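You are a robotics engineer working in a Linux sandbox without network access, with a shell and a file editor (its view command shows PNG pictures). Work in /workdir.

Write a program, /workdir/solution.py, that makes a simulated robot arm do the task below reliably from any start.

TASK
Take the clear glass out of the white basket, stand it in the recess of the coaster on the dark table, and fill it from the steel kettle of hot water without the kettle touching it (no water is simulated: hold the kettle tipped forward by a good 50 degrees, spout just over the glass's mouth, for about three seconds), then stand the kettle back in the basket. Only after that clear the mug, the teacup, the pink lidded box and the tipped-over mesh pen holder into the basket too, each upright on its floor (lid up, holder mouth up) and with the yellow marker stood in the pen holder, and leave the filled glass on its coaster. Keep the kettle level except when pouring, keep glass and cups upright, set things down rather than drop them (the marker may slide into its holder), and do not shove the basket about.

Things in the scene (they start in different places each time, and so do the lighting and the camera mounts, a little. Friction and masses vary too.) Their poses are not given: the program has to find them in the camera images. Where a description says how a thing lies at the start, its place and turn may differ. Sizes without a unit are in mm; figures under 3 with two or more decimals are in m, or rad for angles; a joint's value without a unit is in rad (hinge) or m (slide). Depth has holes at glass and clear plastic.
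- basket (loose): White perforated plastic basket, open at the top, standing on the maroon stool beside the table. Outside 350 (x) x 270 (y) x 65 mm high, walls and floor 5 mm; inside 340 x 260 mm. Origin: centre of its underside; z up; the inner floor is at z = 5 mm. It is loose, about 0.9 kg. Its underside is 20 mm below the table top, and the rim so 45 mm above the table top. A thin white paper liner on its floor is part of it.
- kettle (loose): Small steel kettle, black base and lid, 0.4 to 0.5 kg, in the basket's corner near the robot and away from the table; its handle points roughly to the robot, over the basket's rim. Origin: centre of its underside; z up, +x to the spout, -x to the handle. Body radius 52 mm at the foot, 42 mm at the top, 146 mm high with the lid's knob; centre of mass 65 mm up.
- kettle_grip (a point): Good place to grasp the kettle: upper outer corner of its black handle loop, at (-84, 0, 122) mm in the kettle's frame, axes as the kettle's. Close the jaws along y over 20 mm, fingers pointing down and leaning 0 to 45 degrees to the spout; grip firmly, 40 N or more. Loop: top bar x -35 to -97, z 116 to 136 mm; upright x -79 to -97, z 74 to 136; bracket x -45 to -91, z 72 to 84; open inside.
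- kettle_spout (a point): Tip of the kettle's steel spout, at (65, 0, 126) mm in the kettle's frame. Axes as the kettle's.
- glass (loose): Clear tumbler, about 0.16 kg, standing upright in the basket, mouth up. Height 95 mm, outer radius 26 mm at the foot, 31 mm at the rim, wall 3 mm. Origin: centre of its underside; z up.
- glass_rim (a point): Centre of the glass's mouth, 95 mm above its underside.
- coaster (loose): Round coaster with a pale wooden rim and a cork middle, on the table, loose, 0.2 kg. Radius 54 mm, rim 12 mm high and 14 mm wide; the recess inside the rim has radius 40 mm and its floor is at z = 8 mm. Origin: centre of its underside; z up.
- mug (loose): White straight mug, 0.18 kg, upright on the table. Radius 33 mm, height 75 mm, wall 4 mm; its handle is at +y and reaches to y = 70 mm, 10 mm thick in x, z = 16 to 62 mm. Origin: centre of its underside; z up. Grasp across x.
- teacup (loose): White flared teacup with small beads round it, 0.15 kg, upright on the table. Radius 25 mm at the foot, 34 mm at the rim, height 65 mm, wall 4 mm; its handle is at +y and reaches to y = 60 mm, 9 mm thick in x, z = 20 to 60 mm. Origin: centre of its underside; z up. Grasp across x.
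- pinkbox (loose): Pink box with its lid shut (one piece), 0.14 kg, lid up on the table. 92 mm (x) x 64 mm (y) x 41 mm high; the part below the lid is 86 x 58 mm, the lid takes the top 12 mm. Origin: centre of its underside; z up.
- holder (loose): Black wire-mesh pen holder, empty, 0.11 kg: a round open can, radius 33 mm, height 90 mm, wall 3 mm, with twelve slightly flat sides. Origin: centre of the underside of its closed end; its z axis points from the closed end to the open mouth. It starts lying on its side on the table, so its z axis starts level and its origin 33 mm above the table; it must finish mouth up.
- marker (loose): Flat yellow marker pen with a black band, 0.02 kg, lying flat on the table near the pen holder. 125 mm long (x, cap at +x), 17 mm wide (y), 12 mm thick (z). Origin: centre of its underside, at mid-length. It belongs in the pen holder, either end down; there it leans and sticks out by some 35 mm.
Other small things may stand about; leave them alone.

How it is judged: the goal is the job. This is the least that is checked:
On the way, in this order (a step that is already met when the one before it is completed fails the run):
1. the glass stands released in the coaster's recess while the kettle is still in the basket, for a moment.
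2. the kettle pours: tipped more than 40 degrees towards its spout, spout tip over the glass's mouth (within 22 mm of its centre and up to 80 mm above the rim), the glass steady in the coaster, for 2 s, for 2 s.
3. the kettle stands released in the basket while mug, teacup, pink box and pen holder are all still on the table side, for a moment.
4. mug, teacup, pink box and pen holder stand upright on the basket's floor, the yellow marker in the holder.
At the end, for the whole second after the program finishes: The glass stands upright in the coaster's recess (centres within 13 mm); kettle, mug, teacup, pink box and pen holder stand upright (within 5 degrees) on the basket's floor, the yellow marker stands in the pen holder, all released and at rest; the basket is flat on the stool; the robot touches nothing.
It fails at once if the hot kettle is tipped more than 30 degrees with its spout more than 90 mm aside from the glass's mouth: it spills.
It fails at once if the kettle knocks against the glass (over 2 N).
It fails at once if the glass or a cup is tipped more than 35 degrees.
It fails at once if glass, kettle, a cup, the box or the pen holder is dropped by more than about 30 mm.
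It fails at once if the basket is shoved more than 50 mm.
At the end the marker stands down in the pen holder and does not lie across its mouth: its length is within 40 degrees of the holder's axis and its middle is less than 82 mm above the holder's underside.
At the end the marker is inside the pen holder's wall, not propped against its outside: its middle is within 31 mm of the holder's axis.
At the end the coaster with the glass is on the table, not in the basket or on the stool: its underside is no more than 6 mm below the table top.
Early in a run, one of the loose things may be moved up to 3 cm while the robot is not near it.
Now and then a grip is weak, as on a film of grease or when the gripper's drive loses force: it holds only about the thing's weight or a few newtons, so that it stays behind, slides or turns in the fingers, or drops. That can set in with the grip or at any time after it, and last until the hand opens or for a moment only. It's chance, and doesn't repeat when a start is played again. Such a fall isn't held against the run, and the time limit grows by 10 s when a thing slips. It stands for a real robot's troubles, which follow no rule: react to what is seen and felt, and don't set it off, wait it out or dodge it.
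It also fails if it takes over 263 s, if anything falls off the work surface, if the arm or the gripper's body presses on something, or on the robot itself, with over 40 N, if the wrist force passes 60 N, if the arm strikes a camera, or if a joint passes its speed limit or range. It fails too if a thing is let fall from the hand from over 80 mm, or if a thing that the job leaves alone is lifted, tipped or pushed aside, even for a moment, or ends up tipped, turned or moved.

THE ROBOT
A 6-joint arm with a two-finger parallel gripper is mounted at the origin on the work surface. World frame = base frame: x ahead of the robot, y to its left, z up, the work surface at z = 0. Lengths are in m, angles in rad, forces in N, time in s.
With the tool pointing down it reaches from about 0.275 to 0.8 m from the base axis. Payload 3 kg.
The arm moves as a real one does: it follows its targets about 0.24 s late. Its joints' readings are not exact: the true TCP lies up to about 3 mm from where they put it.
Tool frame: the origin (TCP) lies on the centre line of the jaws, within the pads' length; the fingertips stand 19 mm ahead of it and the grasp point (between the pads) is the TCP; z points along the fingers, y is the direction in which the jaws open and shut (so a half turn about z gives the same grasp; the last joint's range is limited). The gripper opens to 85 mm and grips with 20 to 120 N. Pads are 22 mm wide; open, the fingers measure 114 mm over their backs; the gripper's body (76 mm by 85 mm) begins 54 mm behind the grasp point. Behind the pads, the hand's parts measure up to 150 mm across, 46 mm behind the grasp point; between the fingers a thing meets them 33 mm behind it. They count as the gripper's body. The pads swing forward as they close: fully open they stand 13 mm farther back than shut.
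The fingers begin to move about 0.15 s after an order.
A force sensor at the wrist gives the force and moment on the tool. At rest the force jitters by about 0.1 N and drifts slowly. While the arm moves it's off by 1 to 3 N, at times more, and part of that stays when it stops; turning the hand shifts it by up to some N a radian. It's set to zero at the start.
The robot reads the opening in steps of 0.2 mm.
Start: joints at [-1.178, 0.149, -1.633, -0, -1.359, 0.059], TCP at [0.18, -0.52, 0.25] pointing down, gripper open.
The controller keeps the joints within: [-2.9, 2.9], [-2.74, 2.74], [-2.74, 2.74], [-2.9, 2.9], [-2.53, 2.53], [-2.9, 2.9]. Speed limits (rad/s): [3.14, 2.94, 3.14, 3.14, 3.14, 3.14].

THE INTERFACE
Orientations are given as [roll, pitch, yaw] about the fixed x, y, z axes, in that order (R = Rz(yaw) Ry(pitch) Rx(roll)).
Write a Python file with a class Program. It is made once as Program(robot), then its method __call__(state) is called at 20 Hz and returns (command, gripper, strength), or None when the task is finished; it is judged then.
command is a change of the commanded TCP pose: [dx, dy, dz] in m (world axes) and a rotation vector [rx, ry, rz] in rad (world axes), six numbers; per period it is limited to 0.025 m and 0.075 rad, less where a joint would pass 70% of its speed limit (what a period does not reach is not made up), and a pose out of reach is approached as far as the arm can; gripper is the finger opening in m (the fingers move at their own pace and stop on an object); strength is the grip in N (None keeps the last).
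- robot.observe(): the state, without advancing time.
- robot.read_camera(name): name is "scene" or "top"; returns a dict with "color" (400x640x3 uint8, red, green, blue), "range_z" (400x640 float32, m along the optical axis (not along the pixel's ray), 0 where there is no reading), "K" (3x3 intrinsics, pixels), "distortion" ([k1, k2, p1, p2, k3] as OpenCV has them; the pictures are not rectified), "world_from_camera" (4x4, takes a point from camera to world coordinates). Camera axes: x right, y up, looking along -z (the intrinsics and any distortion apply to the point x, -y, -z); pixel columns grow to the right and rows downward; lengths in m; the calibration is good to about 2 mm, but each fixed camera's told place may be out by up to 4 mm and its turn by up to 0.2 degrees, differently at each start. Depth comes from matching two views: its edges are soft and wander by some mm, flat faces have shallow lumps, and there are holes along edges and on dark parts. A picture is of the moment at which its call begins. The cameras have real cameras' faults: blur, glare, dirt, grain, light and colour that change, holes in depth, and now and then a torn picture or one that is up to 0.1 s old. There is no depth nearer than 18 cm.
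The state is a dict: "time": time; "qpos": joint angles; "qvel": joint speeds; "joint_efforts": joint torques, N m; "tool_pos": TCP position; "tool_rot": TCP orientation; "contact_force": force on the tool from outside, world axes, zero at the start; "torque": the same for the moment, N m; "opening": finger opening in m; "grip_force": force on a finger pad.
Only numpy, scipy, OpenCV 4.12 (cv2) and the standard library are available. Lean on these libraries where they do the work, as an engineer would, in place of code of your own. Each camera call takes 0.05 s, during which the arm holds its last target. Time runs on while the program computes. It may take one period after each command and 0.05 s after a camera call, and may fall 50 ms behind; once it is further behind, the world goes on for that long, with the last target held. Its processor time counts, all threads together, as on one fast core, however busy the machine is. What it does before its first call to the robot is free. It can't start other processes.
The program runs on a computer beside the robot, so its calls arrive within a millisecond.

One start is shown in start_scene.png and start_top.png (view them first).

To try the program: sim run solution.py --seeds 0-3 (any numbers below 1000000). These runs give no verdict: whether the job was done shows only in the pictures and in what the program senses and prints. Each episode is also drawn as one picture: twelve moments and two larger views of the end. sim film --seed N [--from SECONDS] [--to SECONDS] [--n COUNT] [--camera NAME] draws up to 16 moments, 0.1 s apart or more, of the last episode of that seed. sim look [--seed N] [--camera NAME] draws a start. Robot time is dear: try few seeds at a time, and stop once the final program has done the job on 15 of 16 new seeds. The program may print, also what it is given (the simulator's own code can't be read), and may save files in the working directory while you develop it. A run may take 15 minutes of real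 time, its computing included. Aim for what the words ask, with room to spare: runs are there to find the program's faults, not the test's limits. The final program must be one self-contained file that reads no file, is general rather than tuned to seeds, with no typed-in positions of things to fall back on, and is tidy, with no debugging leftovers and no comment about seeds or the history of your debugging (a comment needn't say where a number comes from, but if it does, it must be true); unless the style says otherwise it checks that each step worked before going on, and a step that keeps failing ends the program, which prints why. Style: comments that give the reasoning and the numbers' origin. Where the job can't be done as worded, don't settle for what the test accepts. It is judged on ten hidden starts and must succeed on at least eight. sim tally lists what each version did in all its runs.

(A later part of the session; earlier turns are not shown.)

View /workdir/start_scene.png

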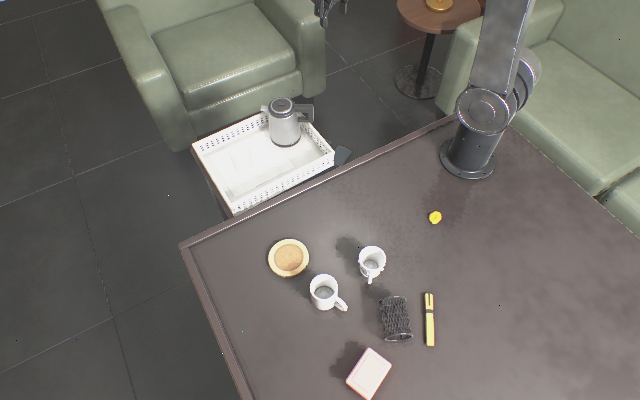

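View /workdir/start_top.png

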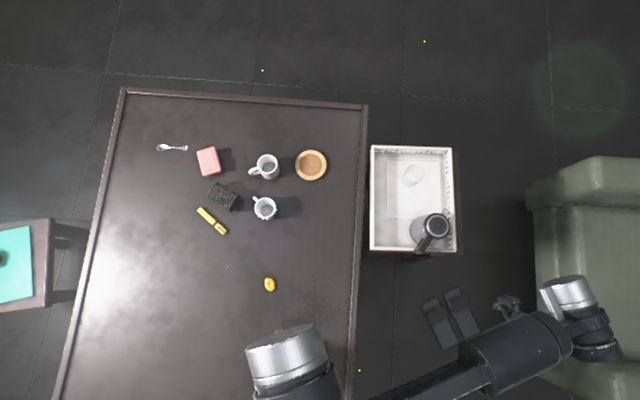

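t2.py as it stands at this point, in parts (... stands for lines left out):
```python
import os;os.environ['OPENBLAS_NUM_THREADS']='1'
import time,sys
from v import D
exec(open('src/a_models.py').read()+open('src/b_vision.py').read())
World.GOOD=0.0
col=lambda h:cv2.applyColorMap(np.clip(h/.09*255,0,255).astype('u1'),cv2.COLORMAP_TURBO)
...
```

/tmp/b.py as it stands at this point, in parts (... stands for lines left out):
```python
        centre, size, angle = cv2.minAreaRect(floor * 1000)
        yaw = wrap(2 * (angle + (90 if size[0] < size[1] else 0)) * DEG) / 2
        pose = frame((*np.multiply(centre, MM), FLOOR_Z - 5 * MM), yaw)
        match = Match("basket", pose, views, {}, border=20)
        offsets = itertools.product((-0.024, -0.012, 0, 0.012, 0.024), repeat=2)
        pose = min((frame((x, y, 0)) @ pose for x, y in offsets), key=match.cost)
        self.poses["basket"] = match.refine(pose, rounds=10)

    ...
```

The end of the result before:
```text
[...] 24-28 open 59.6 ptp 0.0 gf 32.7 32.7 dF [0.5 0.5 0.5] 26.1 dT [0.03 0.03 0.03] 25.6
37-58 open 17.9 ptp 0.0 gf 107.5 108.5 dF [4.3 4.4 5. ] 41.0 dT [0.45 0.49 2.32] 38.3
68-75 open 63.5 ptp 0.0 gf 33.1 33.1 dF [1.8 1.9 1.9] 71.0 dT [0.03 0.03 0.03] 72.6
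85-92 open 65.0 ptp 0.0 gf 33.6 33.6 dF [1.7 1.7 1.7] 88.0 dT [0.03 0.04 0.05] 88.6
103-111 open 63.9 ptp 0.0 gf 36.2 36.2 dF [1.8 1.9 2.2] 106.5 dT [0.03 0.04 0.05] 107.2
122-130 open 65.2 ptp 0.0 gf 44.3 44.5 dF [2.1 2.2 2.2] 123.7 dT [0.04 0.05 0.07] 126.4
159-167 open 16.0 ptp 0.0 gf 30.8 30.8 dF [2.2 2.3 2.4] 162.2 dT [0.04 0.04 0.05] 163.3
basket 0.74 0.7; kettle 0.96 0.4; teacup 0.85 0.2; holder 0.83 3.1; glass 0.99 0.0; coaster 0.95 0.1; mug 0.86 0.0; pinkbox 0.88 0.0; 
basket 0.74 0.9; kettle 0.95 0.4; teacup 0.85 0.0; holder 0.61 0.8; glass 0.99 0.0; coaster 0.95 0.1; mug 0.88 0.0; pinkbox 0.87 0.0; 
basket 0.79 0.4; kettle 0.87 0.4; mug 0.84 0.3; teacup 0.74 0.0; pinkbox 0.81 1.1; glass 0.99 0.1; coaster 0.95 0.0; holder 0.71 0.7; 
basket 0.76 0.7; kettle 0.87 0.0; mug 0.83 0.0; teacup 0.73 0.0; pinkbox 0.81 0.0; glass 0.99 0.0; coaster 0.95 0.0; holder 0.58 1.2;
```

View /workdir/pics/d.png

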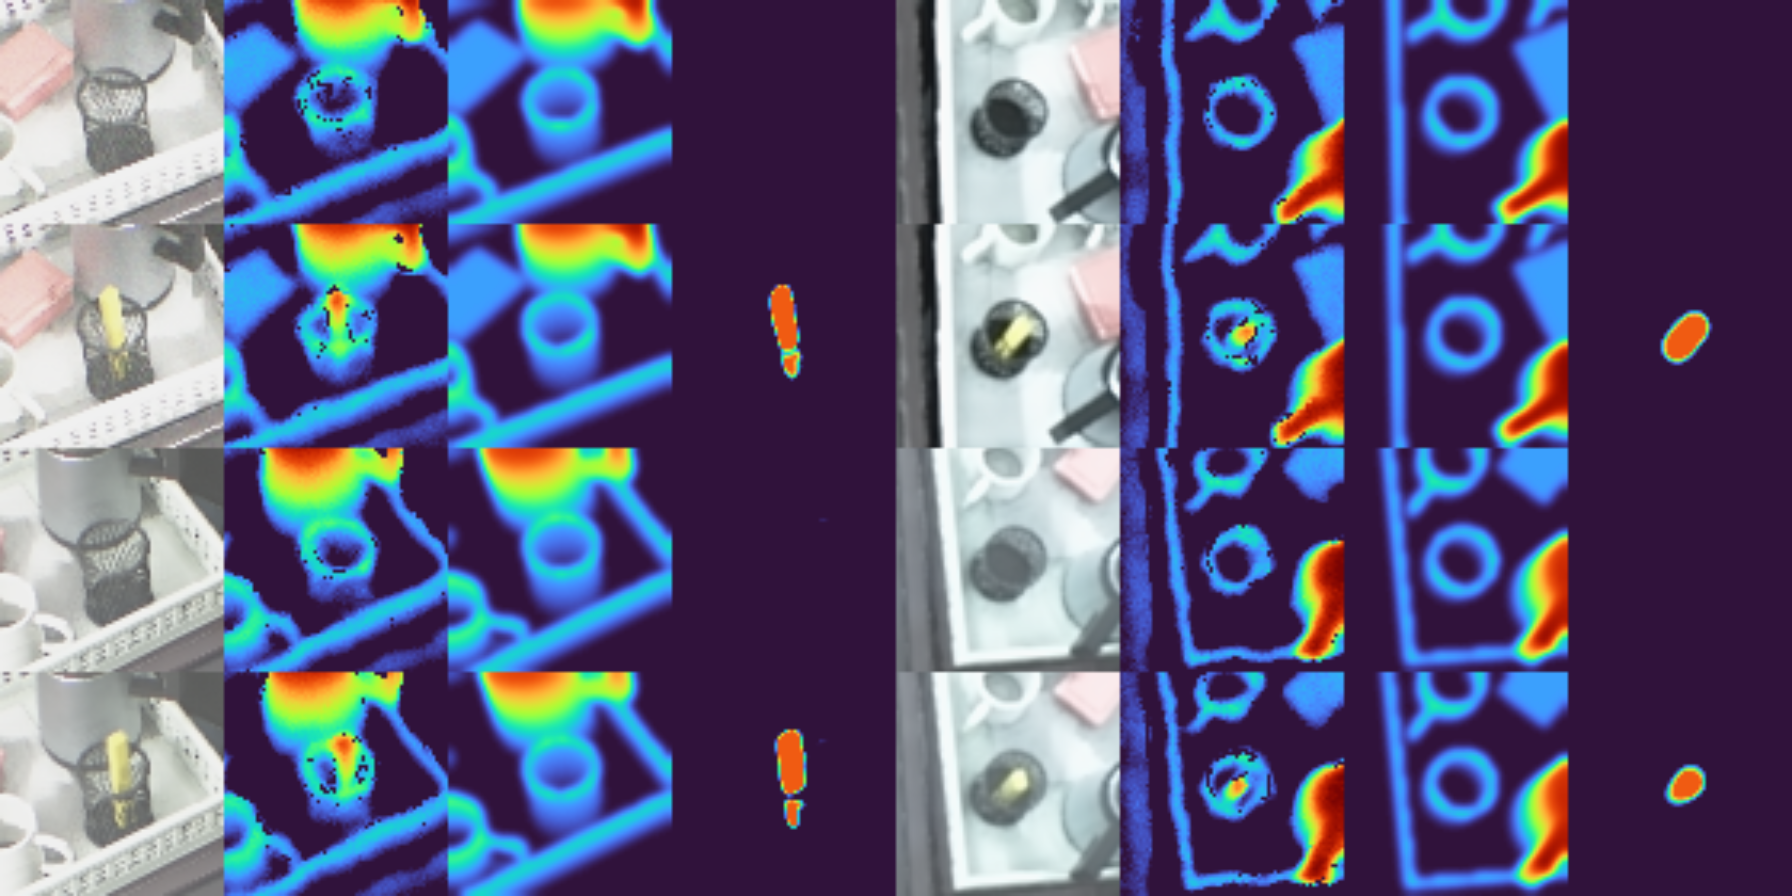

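```bash
cd /workdir; cat > src/0_head.py <<'E'
"""Pour a glass of hot water, then clear the table into the basket.

The program goes round one loop: park the arm, see where everything is, take the first part of the
job that is not yet done, plan it, do it. So each step is checked by the look that follows it, and
a thing that has slipped or been moved is simply found and taken again.

  perception  draws the things' known shapes and fits the drawings to both cameras' pictures
  planning    picks grasps, free spots and low routes on a height map, within the arm's range
  execution   moves smoothly, sets things down by touch, and watches the grip all the while

Units are m, rad, N and s, except in the shape tables, which are in mm like the task's description.
"""
E
python3 - <<'E'
s=open('src/a_models.py').read()
s=s.replace('revolve([(0, 1.5), (33, 1.5), (33, 5)]), revolve([(33, 87), (33, 88.5)]),\n                    mesh=','revolve([(0, 1.5), (33, 1.5)]), revolve([(33, 0), (33, 5)]),\n                    revolve([(33, 87), (33, 88.5)]), mesh=')
s=s.replace('''RECESS_Z = 8 * MM       # the floor of the coaster's recess
''','''RECESS_Z = 8 * MM       # the floor of the coaster's recess
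HEIGHTS = {"glass": 0.095, "mug": 0.075, "teacup": 0.065, "pinkbox": 0.041, "holder": 0.090}
''')
open('src/a_models.py','w').write(s)

s=open('src/b_vision.py').read()
def rep(a,b):
    global s
    assert s.count(a)==1,(s.count(a),a)
    s=s.replace(a,b)
rep('''            image = np.where(wire > image, MESH_OPACITY * wire + (1 - MESH_OPACITY) * np.maximum(image, 0), image)
''','''            beyond = np.maximum(image, np.float32(min(pose[2, 3], 0)))
            image = np.where(wire > image, MESH_OPACITY * wire + (1 - MESH_OPACITY) * beyond, image)
''')
rep('''    def draw_shape(''','''    def draw_ground(self, basket, window):
        """Height of what things stand on: the basket's floor within its outline, else the table top."""
        image = np.zeros([s.stop - s.start for s in window], np.float32)
        if basket is not None:
            corners = np.array(list(itertools.product((-0.175, 0.175), (-0.135, 0.135), [0.065])))
            u, v, _ = self.project(basket, corners)
            outline = cv2.convexHull(np.c_[u - window[1].start, v - window[0].start].round().astype(np.int32))
            cv2.fillConvexPoly(image, outline, FLOOR_Z)
        return image

    def draw_shape(''')
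rep("what each pixel sees, cut off below at the table top. Glare","what each pixel sees. Glare")
rep("def __init__(self, camera, shots, hand=None):","def __init__(self, camera, shots):")
a=s.index('        self.cues = {');b=s.index('    def scenery')
s=s[:a]+'''        self.pale = np.maximum(self.yellow, bleached)

'''+s[b:]
a=s.index('class Match:');b=s.index('    def cost(')
s=s[:a]+'''class Match:
    """Compares drawings of one thing, near a given pose, with what the views show there.

    others are the poses of the things round it; hand is (pose, points) of the hand if that holds it.
    """

    Patch = collections.namedtuple("Patch", "camera window behind ground usable seen")

    def __init__(self, name, pose, views, others, border=9, hand=None):
        self.shape = shape = SHAPES[name]
        # The glass hides nothing, the mesh does not hide the marker, and the marker's lean in it is chance.
        ignored = {name, "glass", {"marker": "holder", "holder": "marker"}.get(name)}
        top = apply(pose, shape.coarse)[:, 2].max()
        self.patches = []
        for view in views:
            camera = view.camera
            window = camera.window(pose, shape.coarse, border)
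            behind = view.scenery({n: p for n, p in others.items() if n not in ignored}, window)
            ground = camera.draw_ground(others.get("basket"), window)
            height, valid, yellow = view.height[window], view.valid[window], view.yellow[window]
            # Anything unknown that is well above the thing is the arm, and hides it.
            usable = ~grown((height > top + 0.025) & (behind < top), 3)
            if shape.cue == "hole":
                seen = blurred((~valid).astype(np.float32))
            elif shape.cue == "pale":       # next to white things only the tint counts
                seen = np.where(grown(behind > 0.02, 3), yellow, view.pale[window])
                usable &= valid | (name == "marker")
            else:
                seen = np.maximum(height, ground)
                usable &= valid & ~grown((yellow > 0.5) & (name == "holder") & (height > 0.02), 2)
                if hand is not None:
                    usable &= ~grown(camera.draw(*hand, window) > camera.draw(pose, shape.points, window), 2)
            self.patches.append(self.Patch(camera, window, behind, ground, usable, seen))

    def residual(self, pose):
        """Seen minus drawn, scaled so that 1 is a gross mismatch; pose None draws no thing."""
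        parts = []
        for camera, window, behind, ground, usable, seen in self.patches:
            drawn = behind if pose is None else camera.draw_shape(self.shape, pose, window)
            if self.shape.cue == "height":
                error = (seen - blurred(np.maximum(np.maximum(drawn, behind), ground))) / (25 * MM)
            else:
                error = seen - blurred((drawn > behind).astype(np.float32))
            parts.append(error[usable])
        error = np.concatenate(parts).astype(float)
        return error / (1 + error ** 2) ** 0.25     # gross mismatches count linearly only

'''+s[b:]
rep('''        for camera, window, behind, usable, _ in self.patches:
            outline = camera.draw(pose, self.shape.points, window) > behind
            shares.append(np.sum(outline & usable) / max(outline.sum(), 1))''','''        for patch in self.patches:
            outline = patch.camera.draw(pose, self.shape.points, patch.window) > patch.behind
            shares.append(np.sum(outline & patch.usable) / max(outline.sum(), 1))''')
rep('''    def refine(''','''    def locate(self, pose):
        """Best pose of a thing that may have been pushed some 30 mm aside."""
        offsets = itertools.product((-0.024, -0.012, 0, 0.012, 0.024), repeat=2)
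        return self.refine(min((frame((x, y, 0)) @ pose for x, y in offsets), key=self.cost))

    def refine(''')
rep('''        match = Match("basket", pose, views, self.poses, border=20)
        offsets = itertools.product((-0.024, -0.012, 0, 0.012, 0.024), repeat=2)
        pose = min((frame((x, y, 0)) @ pose for x, y in offsets), key=match.cost)
        self.poses["basket"] = match.refine(pose, rounds=10)
''','''        match = Match("basket", pose, views, {}, border=20)
        self.poses["basket"] = match.refine(match.locate(pose))
''')
a=s.index('def resting_poses');b=s.index('def peaks')
s=s[:a]+'''# A round thing on its side: height of its origin, pitch of its axis (a taper raises the mouth), and
# the rolls at which it rests (a cup rolls until its handle touches, about 25 degrees below level).
LYING = {"holder": (0.033, 90, [0]), "glass": (0.026, 87, [0]),
         "mug": (0.033, 90, [-25, 205]), "teacup": (0.025, 82, [-25, 205])}


def resting_poses(name, xy, ground, fallen):
    """Ways in which a thing may rest at xy, as starting points for a fit; one list per way."""
    count, period = {"coaster": (1, 0), "glass": (1, 0), "holder": (1, 0),
                     "pinkbox": (6, np.pi), "marker": (12, np.pi)}.get(name, (14, 2 * np.pi))
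    ways = [[frame((*xy, ground), yaw) for yaw in np.arange(count) * period / count]]
    if name == "holder" or (fallen and name in LYING):
        height, pitch, rolls = LYING[name]
        # One list for each direction of the mouth: a fit cannot turn a thing end for end.
        ways += [[centred(name, xy, ground + height, yaw + flip, pitch * DEG) @ frame((0, 0, 0), roll * DEG)
                  for yaw in np.arange(8) * np.pi / 8 for roll in rolls] for flip in (0, np.pi)]
    if name == "holder" and fallen:
        ways.append([frame((*xy, ground + HEIGHTS[name]), 0, np.pi)])
    return ways


'''+s[b:]
a=s.index('    def fit_at(');b=s.index('        options = [[f for')
s=s[:a]+'''    def fit_at(self, name, xy, views):
        """(gain, quality, pose) of the best way for a thing to rest near xy."""
        fallen = name in self.handled
        ways = resting_poses(name, xy, self.ground(name, xy), fallen)
        match = Match(name, ways[0][0], undazzled(name, ways[0][0], views), self.poses,
                      border=24 if name == "marker" else 16)
        pose = min((match.refine(min(way, key=match.cost), rounds=5) for way in ways), key=match.cost)
        # Now that the body is centred, the handle or the closed end can be told.
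        xy = apply(pose, SHAPES[name].middle)[:2] if lean(pose) > 45 * DEG else pose[:2, 3]
        again = min(itertools.chain(*resting_poses(name, xy, self.ground(name, xy), fallen)), key=match.cost)
        pose = min(pose, match.refine(again, rounds=5), key=match.cost)
        return (*match.judge(pose), pose)

    def search(self, names, views):
        """Look everywhere for things that share a cue; each place goes to the thing that fits it best."""
        for name in names:
            self.poses.pop(name, None)
        fits = [(*self.fit_at(name, xy, views), name) for xy in self.clues(names, views) for name in names]
'''+s[b:]
rep('''        self.table = None  ''','''        self.handled = set()                # things that the hand has had, and which may so have fallen over
        self.table = None  ''')
rep("if match.judge(pose)[1] < 0.72 or np.linalg.norm((pose - old)[:3, 3]) > 0.012:","""shift = np.linalg.norm((pose - old)[:3, 3])
        # The further the fit had to go, the better it must be for this to be the same thing resting the same way.
        if match.judge(pose)[1] < self.GOOD + 25 * shift:""")
rep('''    def ground(self''','''    def on_table(self, xy):
        """Whether there is room for a thing at xy, well inside the table's raised border."""
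        return cv2.pointPolygonTest(self.table, (xy[0] / MM, xy[1] / MM), True) > 70

    def ground(self''')
rep('''        match = Match("marker", stands[-1], views, self.poses, border=25)''','''        match = Match("marker", stands[-1], views, self.poses, border=25)''')
rep('''        if self.table is None:
''','''        for name in unsure:
            self.poses.pop(name, None)
        if self.table is None:
''')
rep('''                self.find_basket(views)
        for name in unsure:
            self.poses.pop(name, None)
''','''                self.find_basket(views)
''')
rep('''    def clues(self, names, views):
        """Places at which something shows the cue that these things share."""
        view, cue = views[0], SHAPES[names[0]].cue
''','''    def clues(self, names, view):
        """Places at which something shows the cue that these things share."""
        cue = SHAPES[names[0]].cue
''')
rep('''        fits = [(*self.fit_at(name, xy, views), name) for xy in self.clues(names, views) for name in names]
''','''        # The scene camera sees more of each thing; the top one adds what is hidden or bleached there.
        places = self.clues(names, views[0])
        places += [xy for xy in self.clues(names, views[1]) if all(np.linalg.norm(xy - p) > 0.04 for p in places)]
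        fits = [(*self.fit_at(name, xy, views), name) for xy in places for name in names]
''')
rep('''            return list(points[:, :2])''','''            return [p[:2] for p in points if self.in_basket(p) or self.on_table(p)]''')
rep('''        for name in ("kettle", "glass", "mug", "teacup", "pinkbox", "holder"):
''','''        for name in self.poses.keys() - {"coaster", "marker"}:      # glare may hide these from one camera
''')
open('src/b_vision.py','w').write(s)

s=open('src/c_plan.py').read()
rep('''HEIGHTS = {"glass": 0.095, "mug": 0.075, "teacup": 0.065, "pinkbox": 0.041, "holder": 0.090}
''','')
a=s.index('        points = np.vstack([world.clutter]');b=s.index('    def cells')
s=s[:a]+'''        points = np.vstack([world.clutter] + [apply(pose, SHAPES[name].points)
                                              for name, pose in world.poses.items() if name not in without])
        self.heights = self.height_map(points, 2 * MM)      # gives back the models' INSET
        self.close_heights = self.height_map(points, 18 * MM)
        # Routes give a wider berth to what must on no account be touched, even by a thing that
        # has sagged in the grip: the glass, and the things that the job leaves alone.
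        self.wide_heights = np.maximum(self.close_heights, self.height_map(world.clutter + [0, 0, 0.025], 25 * MM))
        if "glass" in world.poses and "glass" not in without:
            glass = apply(world.poses["glass"], SHAPES["glass"].coarse) + [0, 0, 0.05]
            self.wide_heights = np.maximum(self.wide_heights, self.height_map(glass, 36 * MM))

    def height_map(self, points, berth):
        heights = np.full(self.size, NOTHING, np.float32)
        np.maximum.at(heights, self.cells(points), points[:, 2].astype(np.float32))
        width = 2 * round(berth / self.CELL) + 1
        return cv2.dilate(heights, cv2.getStructuringElement(cv2.MORPH_ELLIPSE, (width, width)))

'''+s[b:]
rep('''    def safe_height(self, pose, load, margin):
        """Lowest TCP height at which the points of load (hand frame) pass over everything by margin."""
        points = apply(hand_frame(pose), load)
        return pose[2] + margin + np.max(np.maximum(self.wide_heights[self.cells(points)], 0) - points[:, 2])
''','''    def safe_height(self, pose, load, margin, close=False):
        """Lowest TCP height at which the points of load (hand frame) pass over everything by margin."""
        points = apply(hand_frame(pose), load)
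        heights = (self.close_heights if close else self.wide_heights)[self.cells(points)]
        return pose[2] + margin + np.max(np.maximum(heights, 0) - points[:, 2])
''')
rep('''            found.append((path[:, 2].max() + path[:, 2].mean() + 0.2 * abs(bulge), path))
        return [path for _, path in sorted(found, key=lambda f: f[0])]
''','''            found.append(path)
        return sorted(found, key=route_cost)
''')
rep('''            need[[0, -1]] = np''','''            need[[0, -1]] = np''')
rep('''class Obstacles:''','''def route_cost(path):
    """Low routes are best, so that a thing that slips has not far to fall and nothing to fall on."""
    return path[:, 2].max() + path[:, 2].mean() + 0.3 * np.linalg.norm(np.diff(path[:, :2], axis=0), axis=1).sum()


class Obstacles:''')
rep('''bulged in or out.

        Low ways are best, so that a thing that slips has not far to fall and nothing to fall on.
        """''','''bulged in or out."""''')
a=s.index('# width between the pads');b=s.index('KETTLE_GRIP')
s=s[:a]+'''# Width between the pads, opening before and after the grip, and force. Light things get a light
# grip, so that they slide rather than jam if they are set down early. The kettle hangs 84 mm
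# from its grip and needs nearly all the force there is.
Grip = collections.namedtuple("Grip", "width opening force")
GRIPS = {"glass": Grip(0.061, 0.085, 24), "kettle": Grip(0.020, 0.055, 110), "mug": Grip(0.066, 0.085, 24),
         "teacup": Grip(0.066, 0.085, 24), "pinkbox": Grip(0.064, 0.085, 24), "holder": Grip(0.066, 0.085, 30),
         "marker": Grip(0.017, 0.040, 30)}
STEEPEST = 68 * DEG         # a hand that leans further has its body below its fingertips
'''+s[b:]
a=s.index('    elif lean(pose) > 45 * DEG:');b=s.index('    else:\n        point = apply(pose, np.array([0, 0, HEIGHTS[name] - (0.013')
s=s[:a]+'''    elif lean(pose) > 135 * DEG:
        # An upturned holder takes two quarter turns; the first lays it on its side.
        options = [(0, [*apply(pose, np.array([0, 0, 0.014])), t * DEG, 45 * DEG]) for t in range(0, 360, 30)]
    elif lean(pose) > 45 * DEG:
        # A lying thing, likewise by its mouth. 14 mm in and 4 mm over the axis keeps the rim within
        # the 33 mm of room between the fingers; on a cup they stay higher, over the handle.
        above = 0.008 if name in ("mug", "teacup") else 0.004
        point = apply(pose, np.array([0, 0, HEIGHTS[name] - 0.014])) + [0, 0, above]
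        options = [((45 - t) * 1e-4, [*point, heading(-pose[:, 2]), t * DEG]) for t in (45, 38, 31, 25)]
'''+s[b:]
rep('''    else:
        point = apply(pose, np.array([0, 0, HEIGHTS[name] - (0.013''','''    else:
        # From above and over the centre of mass, so that it hangs upright even in a weak grip.
        point = apply(pose, np.array([0, 0, HEIGHTS[name] - (0.013''')
a=s.index('class Hold:')
s=s[:a]+'''class Hold:
    """A thing in the hand."""

    def __init__(self, name, grasp, pose):
        self.name = name
        self.grasp = grasp
        self.pose = np.linalg.solve(hand_frame(grasp), pose)    # in the hand frame
        self.opening = None     # as felt after the grip
        self.doubt = 0.0        # how much lower than pose says it may hang
        # The thing's own direction that is to point up, and the point that is to be over the goal.
        self.up, self.foot = np.array([0, 0, 1.0]), np.zeros(3)
        if name == "marker":
            self.up = np.array([np.sign(np.linalg.inv(self.pose)[0, 3]), 0, 0])
            self.foot = np.array([0, 0, 0.006]) - 0.0625 * self.up

    def load(self, opening=None):
        """Points of hand and thing, in the hand frame."""
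        return np.vstack([hand_points(opening or GRIPS[self.name].width), apply(self.pose, SHAPES[self.name].coarse)])

    def upright_tilt(self):
        up = self.pose[:3, :3] @ self.up
        return np.arctan2(up[0], up[2])

    def resting_tilt(self, near):
        """The hand's tilt, closest to near, at which the thing stands or, if it was taken lying, lies."""
        upright = self.upright_tilt()
        turned = abs(upright - self.grasp[4]) > 45 * DEG or self.name == "marker"
        tilts = [t for t in upright + np.array([0, -np.pi / 2, np.pi / 2] if turned else [0]) if abs(t) < STEEPEST]
        return min(tilts, key=lambda t: abs(t - near), default=self.grasp[4])

    def hand_for(self, point, target, yaw, tilt):
        """Hand pose that brings a point of the thing to target."""
        return np.r_[target - apply(hand_frame([0, 0, 0, yaw, tilt]) @ self.pose, point), yaw, tilt]

    def resting_on(self, spot, yaw, tilt):
        """Hand pose that puts the thing's foot over spot and its lowest point level with it."""
        hand = self.hand_for(self.foot, spot, yaw, tilt)
        return raised(hand, spot[2] - apply(hand_frame(hand) @ self.pose, SHAPES[self.name].points)[:, 2].min())


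def place_options(hold, obstacles, spots, penalties, yaw, tilt, turn_cost=1e-3):
    """(score, hand pose) that rest the held thing on one of spots, with room to open; one for each yaw."""
    load = hold.load(GRIPS[hold.name].opening)
    found = []
    for turn in np.arange(-12, 13) * 15 * DEG:
        pose = hold.resting_on(spots[0], yaw + turn, tilt)
        if abs(pose[3] - heading(pose)) > 2.6:
            continue
        gaps = obstacles.clearance(apply(hand_frame(pose), load), (spots - spots[0])[:, :2])
        scores = np.where(gaps >= LEAST_GAP, np.minimum(gaps, AMPLE_GAP) - penalties, -np.inf)
        best = scores.argmax()
        if scores[best] > -np.inf:
            found.append((scores[best] - turn_cost * abs(turn), pose + np.r_[spots[best] - spots[0], 0, 0]))
    return found


def basket_options(world, hold, obstacles, wanted, yaw, turn_cost=1e-3):
    """Places on the basket's floor, the nearer to wanted (xy in its frame) the better."""
    grid = wanted + np.array(list(itertools.product(np.arange(-24, 25) * 0.014, repeat=2)))
    grid = grid[np.all(abs(grid) < [0.135, 0.095], axis=1)]
    spots = apply(world.poses["basket"], np.c_[grid, np.full(len(grid), 0.005)])
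    return place_options(hold, obstacles, spots, 0.12 * np.linalg.norm(grid - wanted, axis=1), yaw,
                         hold.resting_tilt(hold.upright_tilt()), turn_cost)


def table_options(world, hold, obstacles, wanted, yaw, tilt, turn_cost=1e-3):
    """Places on the table in easy reach, the nearer to wanted (xy) the better."""
    grid = wanted + np.array(list(itertools.product(np.arange(-20, 21) * 0.02, repeat=2)))
    grid = grid[abs(np.linalg.norm(grid, axis=1) - 0.54) < 0.18]
    grid = grid[np.argsort(np.linalg.norm(grid - wanted, axis=1))]
    grid = np.array(list(itertools.islice(filter(world.on_table, grid), 150)))
    return place_options(hold, obstacles, np.c_[grid, np.zeros(len(grid))],
                         0.12 * np.linalg.norm(grid - wanted, axis=1), yaw, tilt, turn_cost)


POUR_TILT = 56 * DEG        # "a good 50 degrees", with some left over for sag in the grip
POUR_GAP = 33 * MM          # spout over the rim: the kettle's belly then passes the glass by over 20 mm
POUR_STEPS = np.linspace(0, POUR_TILT, 15)


def spout_sense(hold):
    """1 if the kettle's spout points along the hand's yaw heading, -1 if against it."""
    return np.sign(hold.pose[0, 0])


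def pour_path(world, hold, obstacles, yaw):
    """Hand poses from the level kettle beside the glass to the tipped one over it, one for each of POUR_STEPS.

    Also returns by how much things in the way keep the last one higher than wished.
    """
    mouth = apply(world.poses["glass"], np.array([0, 0, HEIGHTS["glass"]]))
    sense = spout_sense(hold)
    forward = sense * np.array([np.cos(yaw), np.sin(yaw), 0])
    # The spout starts 78 mm short, which keeps the body well off the glass, and is over the mouth
    # by 35 degrees, before water would come.
    path = np.array([hold.hand_for(KETTLE_SPOUT, mouth + [0, 0, POUR_GAP] - forward * 0.078 * max(1 - tip / (35 * DEG), 0),
                                   yaw, hold.upright_tilt() - sense * tip) for tip in POUR_STEPS])
    # A kettle that turns in the grip comes to hang at about the pouring angle. With the hand at its
    # pouring height by the time the spout nears the glass, it would still be clear of the rim.
    path[:, 2] = np.interp(POUR_STEPS, [0, 25 * DEG], path[[0, -1], 2])
    load = hold.load()
    need = [obstacles.safe_height(p, load, CARRY_MARGIN, close=i > 0) for i, p in enumerate(path)]
    wished = path[-1, 2]
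    path[:, 2] = np.maximum.accumulate(np.maximum(path[:, 2], need))
    return path, path[-1, 2] - wished
'''
open('src/c_plan.py','w').write(s)
E
cat > src/d_prog.py <<'E'


# ----------------------------------------------------------------- execution

PERIOD = 0.05
# The arm is stiff (some 25 N per mm) and answers late, so wherever it may touch it goes slowly:
# on the table, a touch at 6 mm/s peaked at 32 N.
CREEP, WARY, STEADY, BRISK = 0.005, 0.014, 0.05, 0.12
CARRY_SPEED, EMPTY_SPEED = 0.2, 0.42
TOUCH_FORCE = 4.0       # above the 1 to 3 N by which the sensor is off in motion
BUMP_FORCE = 18.0       # above that error and the kettle's weight together
# In logged carries the force stayed within 2.5 N of its recent median, and the moment changed by
# up to 0.07 N m in a period, 0.2 with the kettle. A kettle that slipped for a moment gave over 2.
JOLT_FORCE, JOLT_MOMENT, KETTLE_JOLT_MOMENT = 3.6, 0.16, 0.4
ATTEMPTS = 5
# The stages of the job. Within one, low things come first, because the hand is wide further up.
STAGES = (["glass"], ["kettle"], ["pinkbox", "teacup", "mug", "holder"], ["marker"])
BASES = {"glass": "coaster", "marker": "holder"}    # everything else goes on the basket's floor


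class Setback(Exception):
    """A step went wrong in a way that a fresh look and another try may mend."""


class Jolt(Setback):
    """The held thing may have moved in the hand, or have brushed something."""


class GiveUp(Exception):
    """The job cannot be finished."""


class Program:
    """Runs the job as a generator that yields once for every control period."""

    def __init__(self, robot):
        self.robot = robot
        self.world = World()
        self.cameras = {}
        self.history = collections.deque(maxlen=7)      # the latest states
        self.pose = self.park = None    # the hand pose being commanded, and the one it started in
        self.sent = None                # the hand frame that the commands so far add up to
        self.opening, self.strength = FULL_OPENING, 30
        self.hold = None                # the thing in the hand
        self.touching = False           # whether contact is to be expected
        self.unsure = set()             # things that a setback has left who knows where
        self.dropped = set()            # things that were not set down by the hand
        self.kettle_place = None        # where in the basket the kettle was found: x, y, yaw
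        self.poured = False
        self.steps = self.run()

    def __call__(self, state):
        self.state = state
        self.history.append(state)
        if self.pose is None:
            self.park = self.pose = np.r_[state["tool_pos"], state["tool_rot"][2], 0]
            self.sent = self.measured_hand()
        try:
            next(self.steps)
        except StopIteration:
            return None
        except (GiveUp, Setback) as reason:
            self.say(f"giving up: {reason}")
            return None
        target = hand_frame(self.pose)
        command = np.r_[target[:3, 3] - self.sent[:3, 3],
                        Rotation.from_matrix(target[:3, :3] @ self.sent[:3, :3].T).as_rotvec()]
        self.sent = target
        return command, self.opening, self.strength

    def say(self, text):
        print(f"{self.state['time']:5.1f} s  {text}")

    def measured_hand(self):
        hand = frame(self.state["tool_pos"])
        hand[:3, :3] = Rotation.from_euler("xyz", self.state["tool_rot"]).as_matrix() * [1, -1, -1]
        return hand

    # --- feeling

    def still_holds(self):
        return self.hold is not None and self.state["opening"] > self.hold.opening - 0.007

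    def grip_is_sound(self):
        """A failing drive shows in the pad force; a tapered thing that slides shows in the opening."""
        return self.state["grip_force"] > 0.4 * self.strength and abs(self.state["opening"] - self.hold.opening) < 1.2 * MM

    def jolted(self):
        *earlier, now = self.history
        force = now["contact_force"] - np.median([s["contact_force"] for s in earlier], 0)
        moment = now["torque"] - earlier[-1]["torque"]
        return (np.linalg.norm(force) > JOLT_FORCE
                or np.linalg.norm(moment) > (KETTLE_JOLT_MOMENT if self.hold.name == "kettle" else JOLT_MOMENT))

    def tick(self):
        """One period, watching for knocks and for the grip."""
        yield
        force = self.state["contact_force"]
        if np.linalg.norm(force) > BUMP_FORCE + 25 * self.touching:
            # Give way in the direction of the push.
            self.pose = np.r_[self.state["tool_pos"] + 0.01 * force / np.linalg.norm(force), self.pose[3:]]
            yield from self.pause(0.5)
            raise Setback("the hand met something")
        if self.hold is None:
            return
        if not self.still_holds():
            raise Setback(f"the {self.hold.name} slipped out of the hand")
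        if not self.touching and (self.jolted() or not self.grip_is_sound()):
            raise Jolt(f"the {self.hold.name} stirred in the hand")

    # --- moving

    def pause(self, seconds):
        """Let time pass unwatched."""
        for _ in range(round(seconds / PERIOD)):
            yield

    def wait(self, seconds):
        for _ in range(round(seconds / PERIOD)):
            yield from self.tick()

    def settle(self):
        """Wait until the arm has caught up, and make up anything that the controller cut short."""
        for _ in range(2):
            yield from self.wait(0.25)
            for _ in range(20):
                if abs(self.state["qvel"]).max() < 0.02:
                    break
                yield from self.tick()
            hand = self.measured_hand()
            if abs(hand - self.sent)[:3, 3].max() < 4 * MM and abs(hand - self.sent)[:3, :3].max() < 0.015:
                return
            self.say(f"DBG resync {abs(hand - self.sent)[:3, 3].max():.4f} {abs(hand - self.sent)[:3, :3].max():.3f}")
            self.sent = hand

    def follow(self, path, speed, turn_rate=0.9):
        """Move through closely spaced poses, within the speed limits, easing in and out."""
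        path = np.vstack([between(self.pose, path[0]), path])
        joints = joint_path(path, self.state["qpos"], slack=0.1)
        if joints is None:
            raise Setback("the way is out of the arm's range")
        steps = np.diff(path, axis=0)
        times = np.r_[0, np.cumsum(np.max([np.linalg.norm(steps[:, :3], axis=1) / speed,
                                           np.linalg.norm(steps[:, 3:], axis=1) / turn_rate,
                                           abs(np.diff(joints, axis=0)).max(1) / JOINT_SPEED], 0) + 1e-6)]
        if times[-1] > 0.01:
            ease = int(np.clip(times[-1] / PERIOD, 4, 9))
            clock = np.arange(-ease, times[-1] / PERIOD + ease + 1) * PERIOD
            poses = np.stack([np.interp(clock, times, column) for column in path.T], 1)
            for self.pose in ndimage.uniform_filter1d(poses, ease, axis=0)[ease // 2 + 1:-(ease // 2)]:
                yield from self.tick()
        self.pose = path[-1]

    def travel(self, goal, obstacles, extra=0.0):
        """Rise clear of everything and go to just over goal; extra is further height, kept if in reach."""
        hold = self.hold
        load, margin = (hold.load(), CARRY_MARGIN + hold.doubt) if hold else (hand_points(self.opening), EMPTY_MARGIN)
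        for more in sorted({extra, 0.0}, reverse=True):
            found = obstacles.route(self.pose, goal, load, margin + more, self.state["qpos"], slack=0.1)
            if found is not None:
                break
        else:
            raise Setback("there is no way there")
        yield from self.follow(found[0][:1], BRISK if hold else 2 * BRISK)
        yield from self.follow(found[0], *((CARRY_SPEED, 0.9) if hold else (EMPTY_SPEED, 1.3)))
        yield from self.settle()

    def move_to_height(self, height, speed):
        yield from self.follow([raised(self.pose, height - self.pose[2])], speed)

    def sink(self, *stages):
        """Go straight down through (height, speed) stages; True, and stopped, as soon as something is touched."""
        self.touching = True
        heights = []
        for height, speed in stages:
            start = heights[-1] if heights else self.pose[2]
            heights += [*np.arange(start, height, -speed * PERIOD)[1:], min(start, height)]
        recent = collections.deque([self.state["contact_force"][2]], 10)
        for height in heights + heights[-1:] * 4:       # the arm trails its target by some periods
            step = self.pose[2] - height
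            self.pose = raised(self.pose, -step)
            yield from self.tick()
            if self.state["contact_force"][2] - np.median(recent) > TOUCH_FORCE:
                # Overshoot upwards for a moment: that stops the trailing arm sooner.
                touch = self.state["tool_pos"][2]
                for back, seconds in ((0.004 + 8 * step, 0.1), (0.0, 0.25)):
                    self.pose = raised(self.pose, touch + back - self.pose[2])
                    yield from self.pause(seconds)
                return True
            recent.append(self.state["contact_force"][2])
        return False

    def open_hand(self, opening):
        self.hold, self.opening = None, opening
        for _ in range(30):
            yield
            if self.state["opening"] > opening - 2 * MM:
                break
        self.touching = False

    # --- seeing

    def shots(self, camera, count):
        return [self.robot.read_camera(camera) for _ in range(count)]

    def look(self):
        """From the parking pose, which hides nothing from either camera, bring the world up to date."""
        if not self.cameras:
            shots = {c: self.shots(c, 6) for c in CAMERAS}
            self.cameras = {c: Camera(shots[c]) for c in CAMERAS}
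            views = [View(self.cameras[c], shots[c]) for c in CAMERAS]
            self.world.update(views)
            self.world.align(views)
        else:
            # A fallen thing may be anywhere, so then the hand goes higher.
            yield from self.travel(self.park, Obstacles(self.world), 0.1 if self.unsure else 0.0)
        for _ in range(3):
            yield
            self.world.update([View(self.cameras[c], self.shots(c, 5)) for c in CAMERAS], self.unsure)
            self.unsure = set()
            self.say("DBG " + " ".join(f"{n} {(p[:2, 3] * 1e3).round()} {lean(p) / DEG:.0f};" for n, p in self.world.poses.items() if n in self.world.handled or n == "coaster"))
            missing = SHAPES.keys() - self.world.poses.keys()
            if not missing:
                yield
                return
        raise GiveUp("cannot find the " + " or the ".join(sorted(missing)))

    def glance(self):
        """The scene camera's view past the hand. From the top camera the arm is in the way."""
        return [View(self.cameras["scene"], self.shots("scene", 4))]

    def has_moved(self, name, views):
        """Whether a thing is seen to have left its place; if so, its new one is noted."""
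        pose = self.world.poses[name]
        match = Match(name, pose, views, self.world.poses, border=20)
        if match.visible(pose) < 0.3:
            return False
        fit = match.locate(pose)
        shift = np.linalg.norm(apply(fit, SHAPES[name].middle) - apply(pose, SHAPES[name].middle))
        self.say(f"DBG moved? {name} vis {match.visible(pose):.2f} q {match.judge(pose)[1]:.2f} {match.judge(fit)[1]:.2f} shift {shift*1e3:.1f}")
        # One camera alone scatters by up to 4 mm.
        if shift < 6 * MM or match.judge(fit)[1] < max(World.GOOD, match.judge(pose)[1] + 0.1):
            return False
        self.say(f"the {name} has moved by {shift / MM:.0f} mm")
        self.world.poses[name] = fit
        return True

    def has_shifted_in_hand(self, views):
        """Whether the held thing has slid or turned between the pads; if so, its new pose is noted.

        Only kettle and marker stick out far enough for this; the hand hides the other things.
        """
        hold, hand = self.hold, self.measured_hand()
        pose = self.world.poses[hold.name] = hand @ hold.pose
        if hold.name not in ("kettle", "marker"):
            return False
        match = Match(hold.name, pose, views, self.world.poses, 35, (hand, hand_points(GRIPS[hold.name].width, 2)))
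        start = min((hand @ frame((0, 0, 0), 0, turn * DEG) @ hold.pose for turn in range(-100, 101, 10)), key=match.cost)
        if hold.name == "kettle":
            fit = match.refine(start, hand[:3, [0, 2]].T, hand[:3, [1]].T, rounds=8)
        else:       # one view of a thin stick tells only how it has turned
            fit = match.refine(start, np.zeros((0, 3)), hand[:3, [1]].T, hand[:3, 3])
        before, after = match.judge(pose)[1], match.judge(fit)[1]
        shift = np.linalg.norm(apply(fit, SHAPES[hold.name].coarse) - apply(pose, SHAPES[hold.name].coarse), axis=1).max()
        self.say(f"DBG inhand {hold.name} vis {match.visible(pose):.2f} q {before:.2f} {after:.2f} turn {Rotation.from_matrix(fit[:3, :3] @ pose[:3, :3].T).magnitude()/DEG:.1f} shift {shift*1e3:.1f}")
        # A thing that has not moved is seen up to 10 mm off, and matches hardly better there.
        if shift < 11 * MM or after < max(before + (0.04 if hold.name == "kettle" else 0.25), 0.2):
            return False
        self.say(f"the {hold.name} has shifted in the hand by up to {shift / MM:.0f} mm")
        hold.pose = np.linalg.solve(hand, fit)
        self.world.poses[hold.name] = fit
        return True

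    # --- deciding

    def is_done(self, name):
        poses = self.world.poses
        pose = poses[name]
        if name == "marker":
            return abs(pose[2, 0]) > np.cos(40 * DEG)
        if lean(pose) > 10 * DEG:
            return False
        if name == "glass":     # with 9 mm its foot is well inside the recess, which leaves 14
            return np.linalg.norm((pose - poses["coaster"])[:2, 3]) < 9 * MM
        if name in self.dropped:        # it may have come to lean on something
            if Obstacles(self.world, [name]).clearance(apply(pose, SHAPES[name].coarse))[0] < LEAST_GAP:
                return False
        return self.poured and self.world.in_basket(pose[:2, 3])

    def base_of(self, hold):
        """What the held thing goes on. One that was lying is first stood up on the table, where
        there is room for the leaning hand and a slip does no harm."""
        if hold.name != "marker" and abs(hold.upright_tilt() - hold.grasp[4]) > 45 * DEG and hold.name in LYING:
            return "table"
        return BASES.get(hold.name, "basket")

    def first_reachable(self, options, hold, start, q):
        """The best of (score, hand pose) options to which the arm can carry the thing, or None."""
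        obstacles, load = Obstacles(self.world, [hold.name]), hold.load()
        for _, goal in sorted(options, key=lambda o: -o[0]):
            if joint_path(between(start, goal), q) is not None and obstacles.route(start, goal, load, CARRY_MARGIN, q):
                return goal
        return None

    def plan_goal(self, hold, start, q):
        """The hand pose at which to let go of the thing, or None if there is none."""
        world, base = self.world, self.base_of(hold)
        obstacles = Obstacles(world, [hold.name, base if base != "basket" else None])
        tilt = hold.resting_tilt(hold.upright_tilt())
        if base == "table":
            wanted = start[:2] * min(1, 0.56 / np.linalg.norm(start[:2]))   # where the leaning hand reaches best
            options = table_options(world, hold, obstacles, wanted, start[3], tilt)
        elif hold.name == "kettle":     # as it was found, the handle over the rim and out of the way
            yaw = self.kettle_place[2] + heading(world.poses["basket"][:, 0]) + (spout_sense(hold) < 0) * np.pi
            options = basket_options(world, hold, obstacles, self.kettle_place[:2], start[3] + wrap(yaw - start[3]), 0.01)
        elif base == "basket":
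            options = basket_options(world, hold, obstacles, np.array(LAYOUT[hold.name]), start[3])
        elif tilt == hold.upright_tilt():
            # The marker is let go a little over the holder's floor, so that the fingers clear the rim.
            spot = world.poses[base][:3, 3] + [0, 0, RECESS_Z if base == "coaster" else 0.01]
            options = place_options(hold, obstacles, spot[None], 0.0, start[3], tilt)
        else:
            return None
        return self.first_reachable(options, hold, start, q)

    def plan_transfer(self, name, least_gap):
        """(grasp, goal) for a thing, or None if the fingers have less than least_gap or no way exists."""
        pose, hand = self.world.poses[name], hand_points(GRIPS[name].opening)
        around, everything = Obstacles(self.world, [name]), Obstacles(self.world)
        rated = [(around.clearance(apply(hand_frame(grasp), hand))[0], penalty, grasp)
                 for penalty, grasp in grasp_options(name, pose)]
        for gap, _, grasp in sorted(rated, key=lambda r: r[1] - min(r[0], AMPLE_GAP))[:10]:
            way = gap >= least_gap and everything.route(self.pose, grasp, hand, EMPTY_MARGIN, self.state["qpos"])
            goal = self.plan_goal(Hold(name, grasp, pose), grasp, way[1]) if way else None
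            if goal is not None:
                self.say(f"DBG plan {name} gap {gap*1e3:.0f} grasp {grasp.round(3)} goal {goal.round(3)}")
                return grasp, goal
        return None

    def plan_pour(self, hold, start, q):
        """The hand's yaw for pouring: there must be room, and the way there be short and low."""
        obstacles, load = Obstacles(self.world, ["kettle"]), hold.load()
        options = []
        for yaw in start[3] + np.arange(-8, 9) * 20 * DEG:
            path, too_high = pour_path(self.world, hold, obstacles, yaw)
            joints = joint_path(np.vstack([between(start, path[0]), path]), q) if too_high < 0.01 else None
            way = joints is not None and obstacles.route(start, path[0], load, CARRY_MARGIN, q)
            if way:
                options.append((route_cost(way[0]) + path[0, 2] + 0.02 * abs(yaw - start[3]), yaw))
        if not options:
            raise Setback("there is no room to pour")
        return min(options)[1]

    # --- handling

    def pick(self, name, grasp):
        """Grip a thing, and lift it just far enough to tell that it comes along."""
        grip, pose = GRIPS[name], self.world.poses[name]
        self.opening, self.strength = grip.opening, grip.force
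        yield from self.travel(grasp, Obstacles(self.world))
        if self.has_moved(name, self.glance()):
            raise Setback(f"the {name} is not where it was")
        moment = self.state["torque"]
        if name == "marker":
            # Too thin to trust the arm's height to 3 mm: feel for the ground, then stand off by what
            # the pads swing forward as they close. The joints stick, so go well up and come back.
            if not (yield from self.sink((grasp[2] + 0.016, STEADY), (grasp[2] + 0.002, WARY), (grasp[2] - 0.008, CREEP))):
                raise Setback("no ground was felt beside the marker")
            if self.pose[2] > grasp[2] + 0.004:
                raise Setback("a finger landed on the marker")
            grasp = raised(self.pose, 0.0025)
            yield from self.move_to_height(grasp[2] + 0.008, BRISK)
            yield from self.wait(0.2)
            yield from self.move_to_height(grasp[2], WARY)
        else:
            # Warily past the height at which a badly placed fingertip would land on the thing.
            top = pose[2, 3] + 0.136 if name == "kettle" else apply(pose, SHAPES[name].coarse)[:, 2].max()
            landing = pose[2, 3] + 0.026 if abs(lean(pose) - np.pi / 2) < 0.5 else top + tip_reach(grip.opening)
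            if (yield from self.sink((landing + 0.009, STEADY), (max(landing - 0.008, grasp[2]), WARY), (grasp[2], STEADY))):
                raise Setback(f"a finger landed on the {name}")
        yield from self.wait(0.15)

        self.opening = 0.0
        self.world.handled.add(name)
        yield from self.wait(0.5)
        for _ in range(20):
            if np.ptp([s["opening"] for s in self.history][-4:]) < 0.5 * MM:
                break
            yield from self.tick()
        self.say(f"DBG grip {name} {self.state['opening']*1e3:.1f} f {self.state['grip_force']:.1f} {self.state['contact_force'].round(1)}")
        if abs(self.state["opening"] - grip.width) > 0.007:
            raise Setback(f"the jaws closed to {self.state['opening'] / MM:.0f} mm on the {name}")
        if self.state["grip_force"] < 0.4 * grip.force:
            raise Setback(f"the grip on the {name} is weak")
        self.hold = Hold(name, grasp, pose)
        self.hold.opening = self.state["opening"]

        # The jaws press the thing down as they close; the watch for jolts starts once that is over.
        yield from self.move_to_height(grasp[2] + 0.016, BRISK)
        yield from self.wait(0.55)
        if name == "kettle":
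            # A weak grip would lift the handle and leave the foot standing, so tipping the kettle.
            # Borne whole, 0.4 kg at 84 mm or more adds over 0.3 N m about the jaws' axis.
            borne = (self.state["torque"] - moment) @ hand_frame(grasp)[:3, 1] * spout_sense(self.hold)
            self.say(f"DBG borne {borne:.2f}")
            if borne < 0.3:
                raise Setback("the kettle did not come up with the hand")
        self.touching = False

    def put_down(self, goal):
        """From over goal, lower the held thing until it is felt to stand, and let go."""
        hold = self.hold
        if hold.name == "marker" and abs(goal[4] - hold.upright_tilt()) < 0.1 and goal[2] > 0.07 \
                and self.world.in_basket(goal):
            if (yield from self.sink((goal[2] + 0.02, STEADY), (goal[2], WARY))) and self.pose[2] > goal[2] + 0.03:
                raise Setback("the marker does not go into the holder")
        else:
            # Slowly from as high as it may touch if it has slid. If it is not felt where it should
            # be, it has turned or been pushed up: go on while there is room for the fingers.
            lowest = min(goal[2] - 0.006, self.world.ground(hold.name, goal) + 0.03)
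            yield from self.sink((goal[2] + 0.024 + hold.doubt, STEADY), (goal[2] + 0.003, WARY),
                                 (goal[2] - 0.006, CREEP), (lowest, WARY))
        self.say(f"DBG put {hold.name} dz {(self.pose[2]-goal[2])*1e3:.1f} f {self.state['contact_force'].round(1)}")
        self.world.poses[hold.name] = hand_frame(goal) @ hold.pose
        self.dropped.discard(hold.name)
        if abs(self.pose[2] - goal[2]) > 0.008 and hold.name != "marker":       # it does not sit as thought
            self.unsure.add(hold.name)
            self.dropped.add(hold.name)
        elif abs(goal[4] - hold.upright_tilt()) > 0.1:
            self.unsure.add(hold.name)
        else:
            self.world.poses[hold.name] = self.as_set_down(hold, goal)
        yield from self.open_hand(GRIPS[hold.name].opening)

    def as_set_down(self, hold, goal):
        """Pose of a thing that has been stood upright: level on its ground, whatever small errors built up."""
        pose = hand_frame(goal) @ hold.pose
        if hold.name == "marker":
            return pose
        return frame((*pose[:2, 3], self.world.ground(hold.name, pose[:2, 3])), heading(pose[:, 0]))

    def take_stock(self, jolt):
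        """After a jolt: stand still, and find out whether the thing can be carried on."""
        self.say(str(jolt))
        hold = self.hold
        yield from self.pause(0.15)
        if not (self.still_holds() and self.grip_is_sound()):
            raise Setback(f"the grip on the {hold.name} is failing")
        yield from self.pause(0.4)
        if hold.name == "kettle":
            self.has_shifted_in_hand(self.glance())
        elif self.base_of(hold) == "table":
            raise Setback(f"the {hold.name} may have turned in the hand")
        else:
            hold.doubt = 0.025      # about as far as a thing can slide and still be between the pads

    def tip_kettle(self, yaw, step):
        """Tip the kettle from its present angle to that of one of POUR_STEPS, minding any slip on the way."""
        obstacles = Obstacles(self.world, ["kettle"])
        for _ in range(ATTEMPTS):
            path = pour_path(self.world, self.hold, obstacles, yaw)[0]
            if abs(path[step, 4]) > STEEPEST:
                raise Setback("the kettle has turned too far in the hand")
            now = abs(path[:, 4] - self.pose[4]).argmin()
            try:
                yield from self.follow(path[np.linspace(now, step, abs(step - now) + 1).astype(int)], 0.12, 0.5)
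                yield from self.settle()
                if not self.has_shifted_in_hand(self.glance()):
                    return
            except Jolt as jolt:
                yield from self.take_stock(jolt)
        raise Setback("the kettle will not stay put in the hand")

    def pour(self):
        yaw = self.plan_pour(self.hold, self.pose, self.state["qpos"])
        for _ in range(ATTEMPTS):
            obstacles = Obstacles(self.world, ["kettle"])
            path = pour_path(self.world, self.hold, obstacles, yaw)[0]
            self.say(f"DBG pour {path[0].round(3)} {path[-1].round(3)}")
            yield from self.travel(path[0], obstacles)
            views = self.glance()
            if not any([self.has_shifted_in_hand(views), self.has_moved("glass", views)]):
                break
        self.say("pouring")
        for _ in range(ATTEMPTS):
            yield from self.tip_kettle(yaw, len(POUR_STEPS) - 1)
            try:
                yield from self.wait(2.4)       # three seconds, with the settling and the glance before it
                self.poured = True
                break
            except Jolt as jolt:
                yield from self.take_stock(jolt)
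        yield from self.tip_kettle(yaw, 0)

    def deliver(self, goal):
        """Carry the held thing to goal, planning afresh whenever it or its base has shifted."""
        hold = self.hold
        for _ in range(ATTEMPTS):
            try:
                if hold.name == "kettle" and not self.poured:
                    yield from self.pour()
                    goal = None
                if goal is None:
                    goal = self.plan_goal(hold, self.pose, self.state["qpos"])
                if goal is None:
                    raise Setback(f"there is no way to put the {hold.name} down as it is held")
                yield from self.travel(goal, Obstacles(self.world, [hold.name]))
                views, base = self.glance(), self.base_of(hold)
                if not any([self.has_shifted_in_hand(views), base in ("basket", "coaster") and self.has_moved(base, views)]):
                    yield from self.put_down(goal)
                    return
            except Jolt as jolt:
                yield from self.take_stock(jolt)
            goal = None
        raise Setback(f"the {hold.name} will not stay put")

    def set_aside(self):
        """Put the held thing down at the nearest free spot, to take it afresh."""
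        hold, world = self.hold, self.world
        self.touching = True        # its grip is known to be doubtful: no more alarms but losing it
        hold.doubt = 0.025
        if np.linalg.norm((self.pose - hold.grasp)[:2]) < 0.008 and abs(self.pose - hold.grasp)[3:].max() < 0.1:
            goal = np.r_[self.pose[:2], hold.grasp[2], self.pose[3:]]       # still over where it came from
        else:
            obstacles = Obstacles(world, [hold.name])
            here = apply(hand_frame(self.pose) @ hold.pose, hold.foot)
            options = table_options(world, hold, obstacles, here[:2], self.pose[3], hold.resting_tilt(self.pose[4]), 0.02)
            if hold.name != "marker" and self.base_of(hold) != "table":
                wanted = apply(np.linalg.inv(world.poses["basket"]), here)[:2]
                options += basket_options(world, hold, obstacles, wanted, self.pose[3], 0.02)
            goal = self.first_reachable(options, hold, self.pose, self.state["qpos"])
            if goal is None:
                raise GiveUp(f"there is nowhere to put the {hold.name}")
            yield from self.travel(goal, obstacles)
        yield from self.put_down(goal)

    def recover(self, name):
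        """Get the hand empty again after a setback."""
        for _ in range(2):
            try:
                if self.still_holds():
                    yield from self.set_aside()
            except Setback as reason:
                self.say(str(reason))
        if self.still_holds():
            raise GiveUp(f"cannot put the {name} down")
        if self.hold is not None:
            self.dropped.add(name)
        self.unsure.add(name)
        yield from self.open_hand(GRIPS[name].opening)

    def run(self):
        tries = collections.Counter()
        while True:
            yield from self.look()
            if self.kettle_place is None:
                kettle = np.linalg.solve(self.world.poses["basket"], self.world.poses["kettle"])
                self.kettle_place = np.r_[kettle[:2, 3], heading(kettle[:, 0])]
            for stage in STAGES:
                names = [name for name in stage if not self.is_done(name)]
                # Things with room to spare go first: taking them away makes room for the others.
                plans = ((name, self.plan_transfer(name, gap)) for gap in (0.01, LEAST_GAP) for name in names)
                name, plan = next((p for p in plans if p[1]), (None, None))
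                if plan is not None:
                    break
                self.dropped -= set(names)      # what merely stands too close to be taken again may stay
                if not all(map(self.is_done, names)):
                    raise GiveUp("found no way to move the " + " or the ".join(names))
            else:
                self.say("everything is in its place")
                return
            tries[name] += 1
            if tries[name] > ATTEMPTS + (name == "holder"):     # the holder takes two moves anyway
                raise GiveUp(f"every attempt with the {name} has failed")
            self.say(f"taking the {name}")
            try:
                yield from self.pick(name, plan[0])
                # The marker is gripped at the height that was felt, not quite the one that was planned.
                yield from self.deliver(raised(plan[1], 0) if name != "marker" else None)
            except Setback as reason:
                self.say(str(reason))
                yield from self.recover(name)
E
python3 - <<'E'
s=open('src/c_plan.py').read()
s=s.replace('''def joint_path(poses, q):
    """Joint angles along closely spaced hand poses, by Newton's method from q; None if out of bounds."""''','''def joint_path(poses, q, slack=0.0):
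    """Joint angles along closely spaced hand poses, by Newton's method from q; None if out of bounds.

    Moves are carried out with slack on the bounds, so that a plan made at their edge still holds.
    """''').replace("np.any(q < JOINT_LOW) or np.any(q > JOINT_HIGH)","np.any(q < JOINT_LOW - slack) or np.any(q > JOINT_HIGH + slack)")
s=s.replace("def route(self, start, goal, load, margin, q):","def route(self, start, goal, load, margin, q, slack=0.0):").replace("between(path[-1], goal)]), q)","between(path[-1], goal)]), q, slack)")
open('src/c_plan.py','w').write(s)
s=open('src/d_prog.py').read()
s=s.replace('''                # The marker is gripped at the height that was felt, not quite the one that was planned.
                yield from self.deliver(raised(plan[1], 0) if name != "marker" else None)''','''                yield from self.deliver(plan[1])''')
open('src/d_prog.py','w').write(s)
s=open('t4.py').read()
s=s.replace("from solution","from dev").replace("P=Program(R())","P=dev._P(R())").replace("import time,","import dev,time,").replace("from dev import *","from dev import *")
s=s.replace('''    P.kettle_place=np.linalg.solve(w.poses["basket"], w.poses["kettle"])[:2, 3]''','''    k=np.linalg.solve(w.poses["basket"], w.poses["kettle"]);P.kettle_place=np.r_[k[:2,3],heading(k[:,0])]''').replace("list(CLEARED)","list(STAGES[2])")
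a=s.index("        stage.remove")
s=s[:a]+'''        h=Hold(name,plan[0],w.poses[name])
        if P.base_of(h)!='table':stage.remove(name)
        if name=='kettle':
            t=time.process_time();y=P.plan_pour(h,plan[0],joint_path(between(P.park,plan[0]),st['qpos'])[-1]);p=pour_path(w,h,Obstacles(w,['kettle']),y)[0];print('         pour %.2f'%(time.process_time()-t),p[0],p[-1],w.poses['glass'][:2,3])
        w.poses[name]=P.as_set_down(h,plan[1])
'''
open('t4.py','w').write(s)
E
cat > build.sh <<'E'
cat src/0_*.py src/a_*.py src/b_*.py src/c_*.py src/d_*.py > /tmp/all.py
grep -v '"DBG ' /tmp/all.py > solution.py
cat /tmp/all.py src/z_log.py > dev.py
E
sh build.sh; python3 t4.py > t4.out; head -30 t4.out; grep -E "FAIL|look|pour" t4.out; grep slow t4.out | sort | tail -3
```

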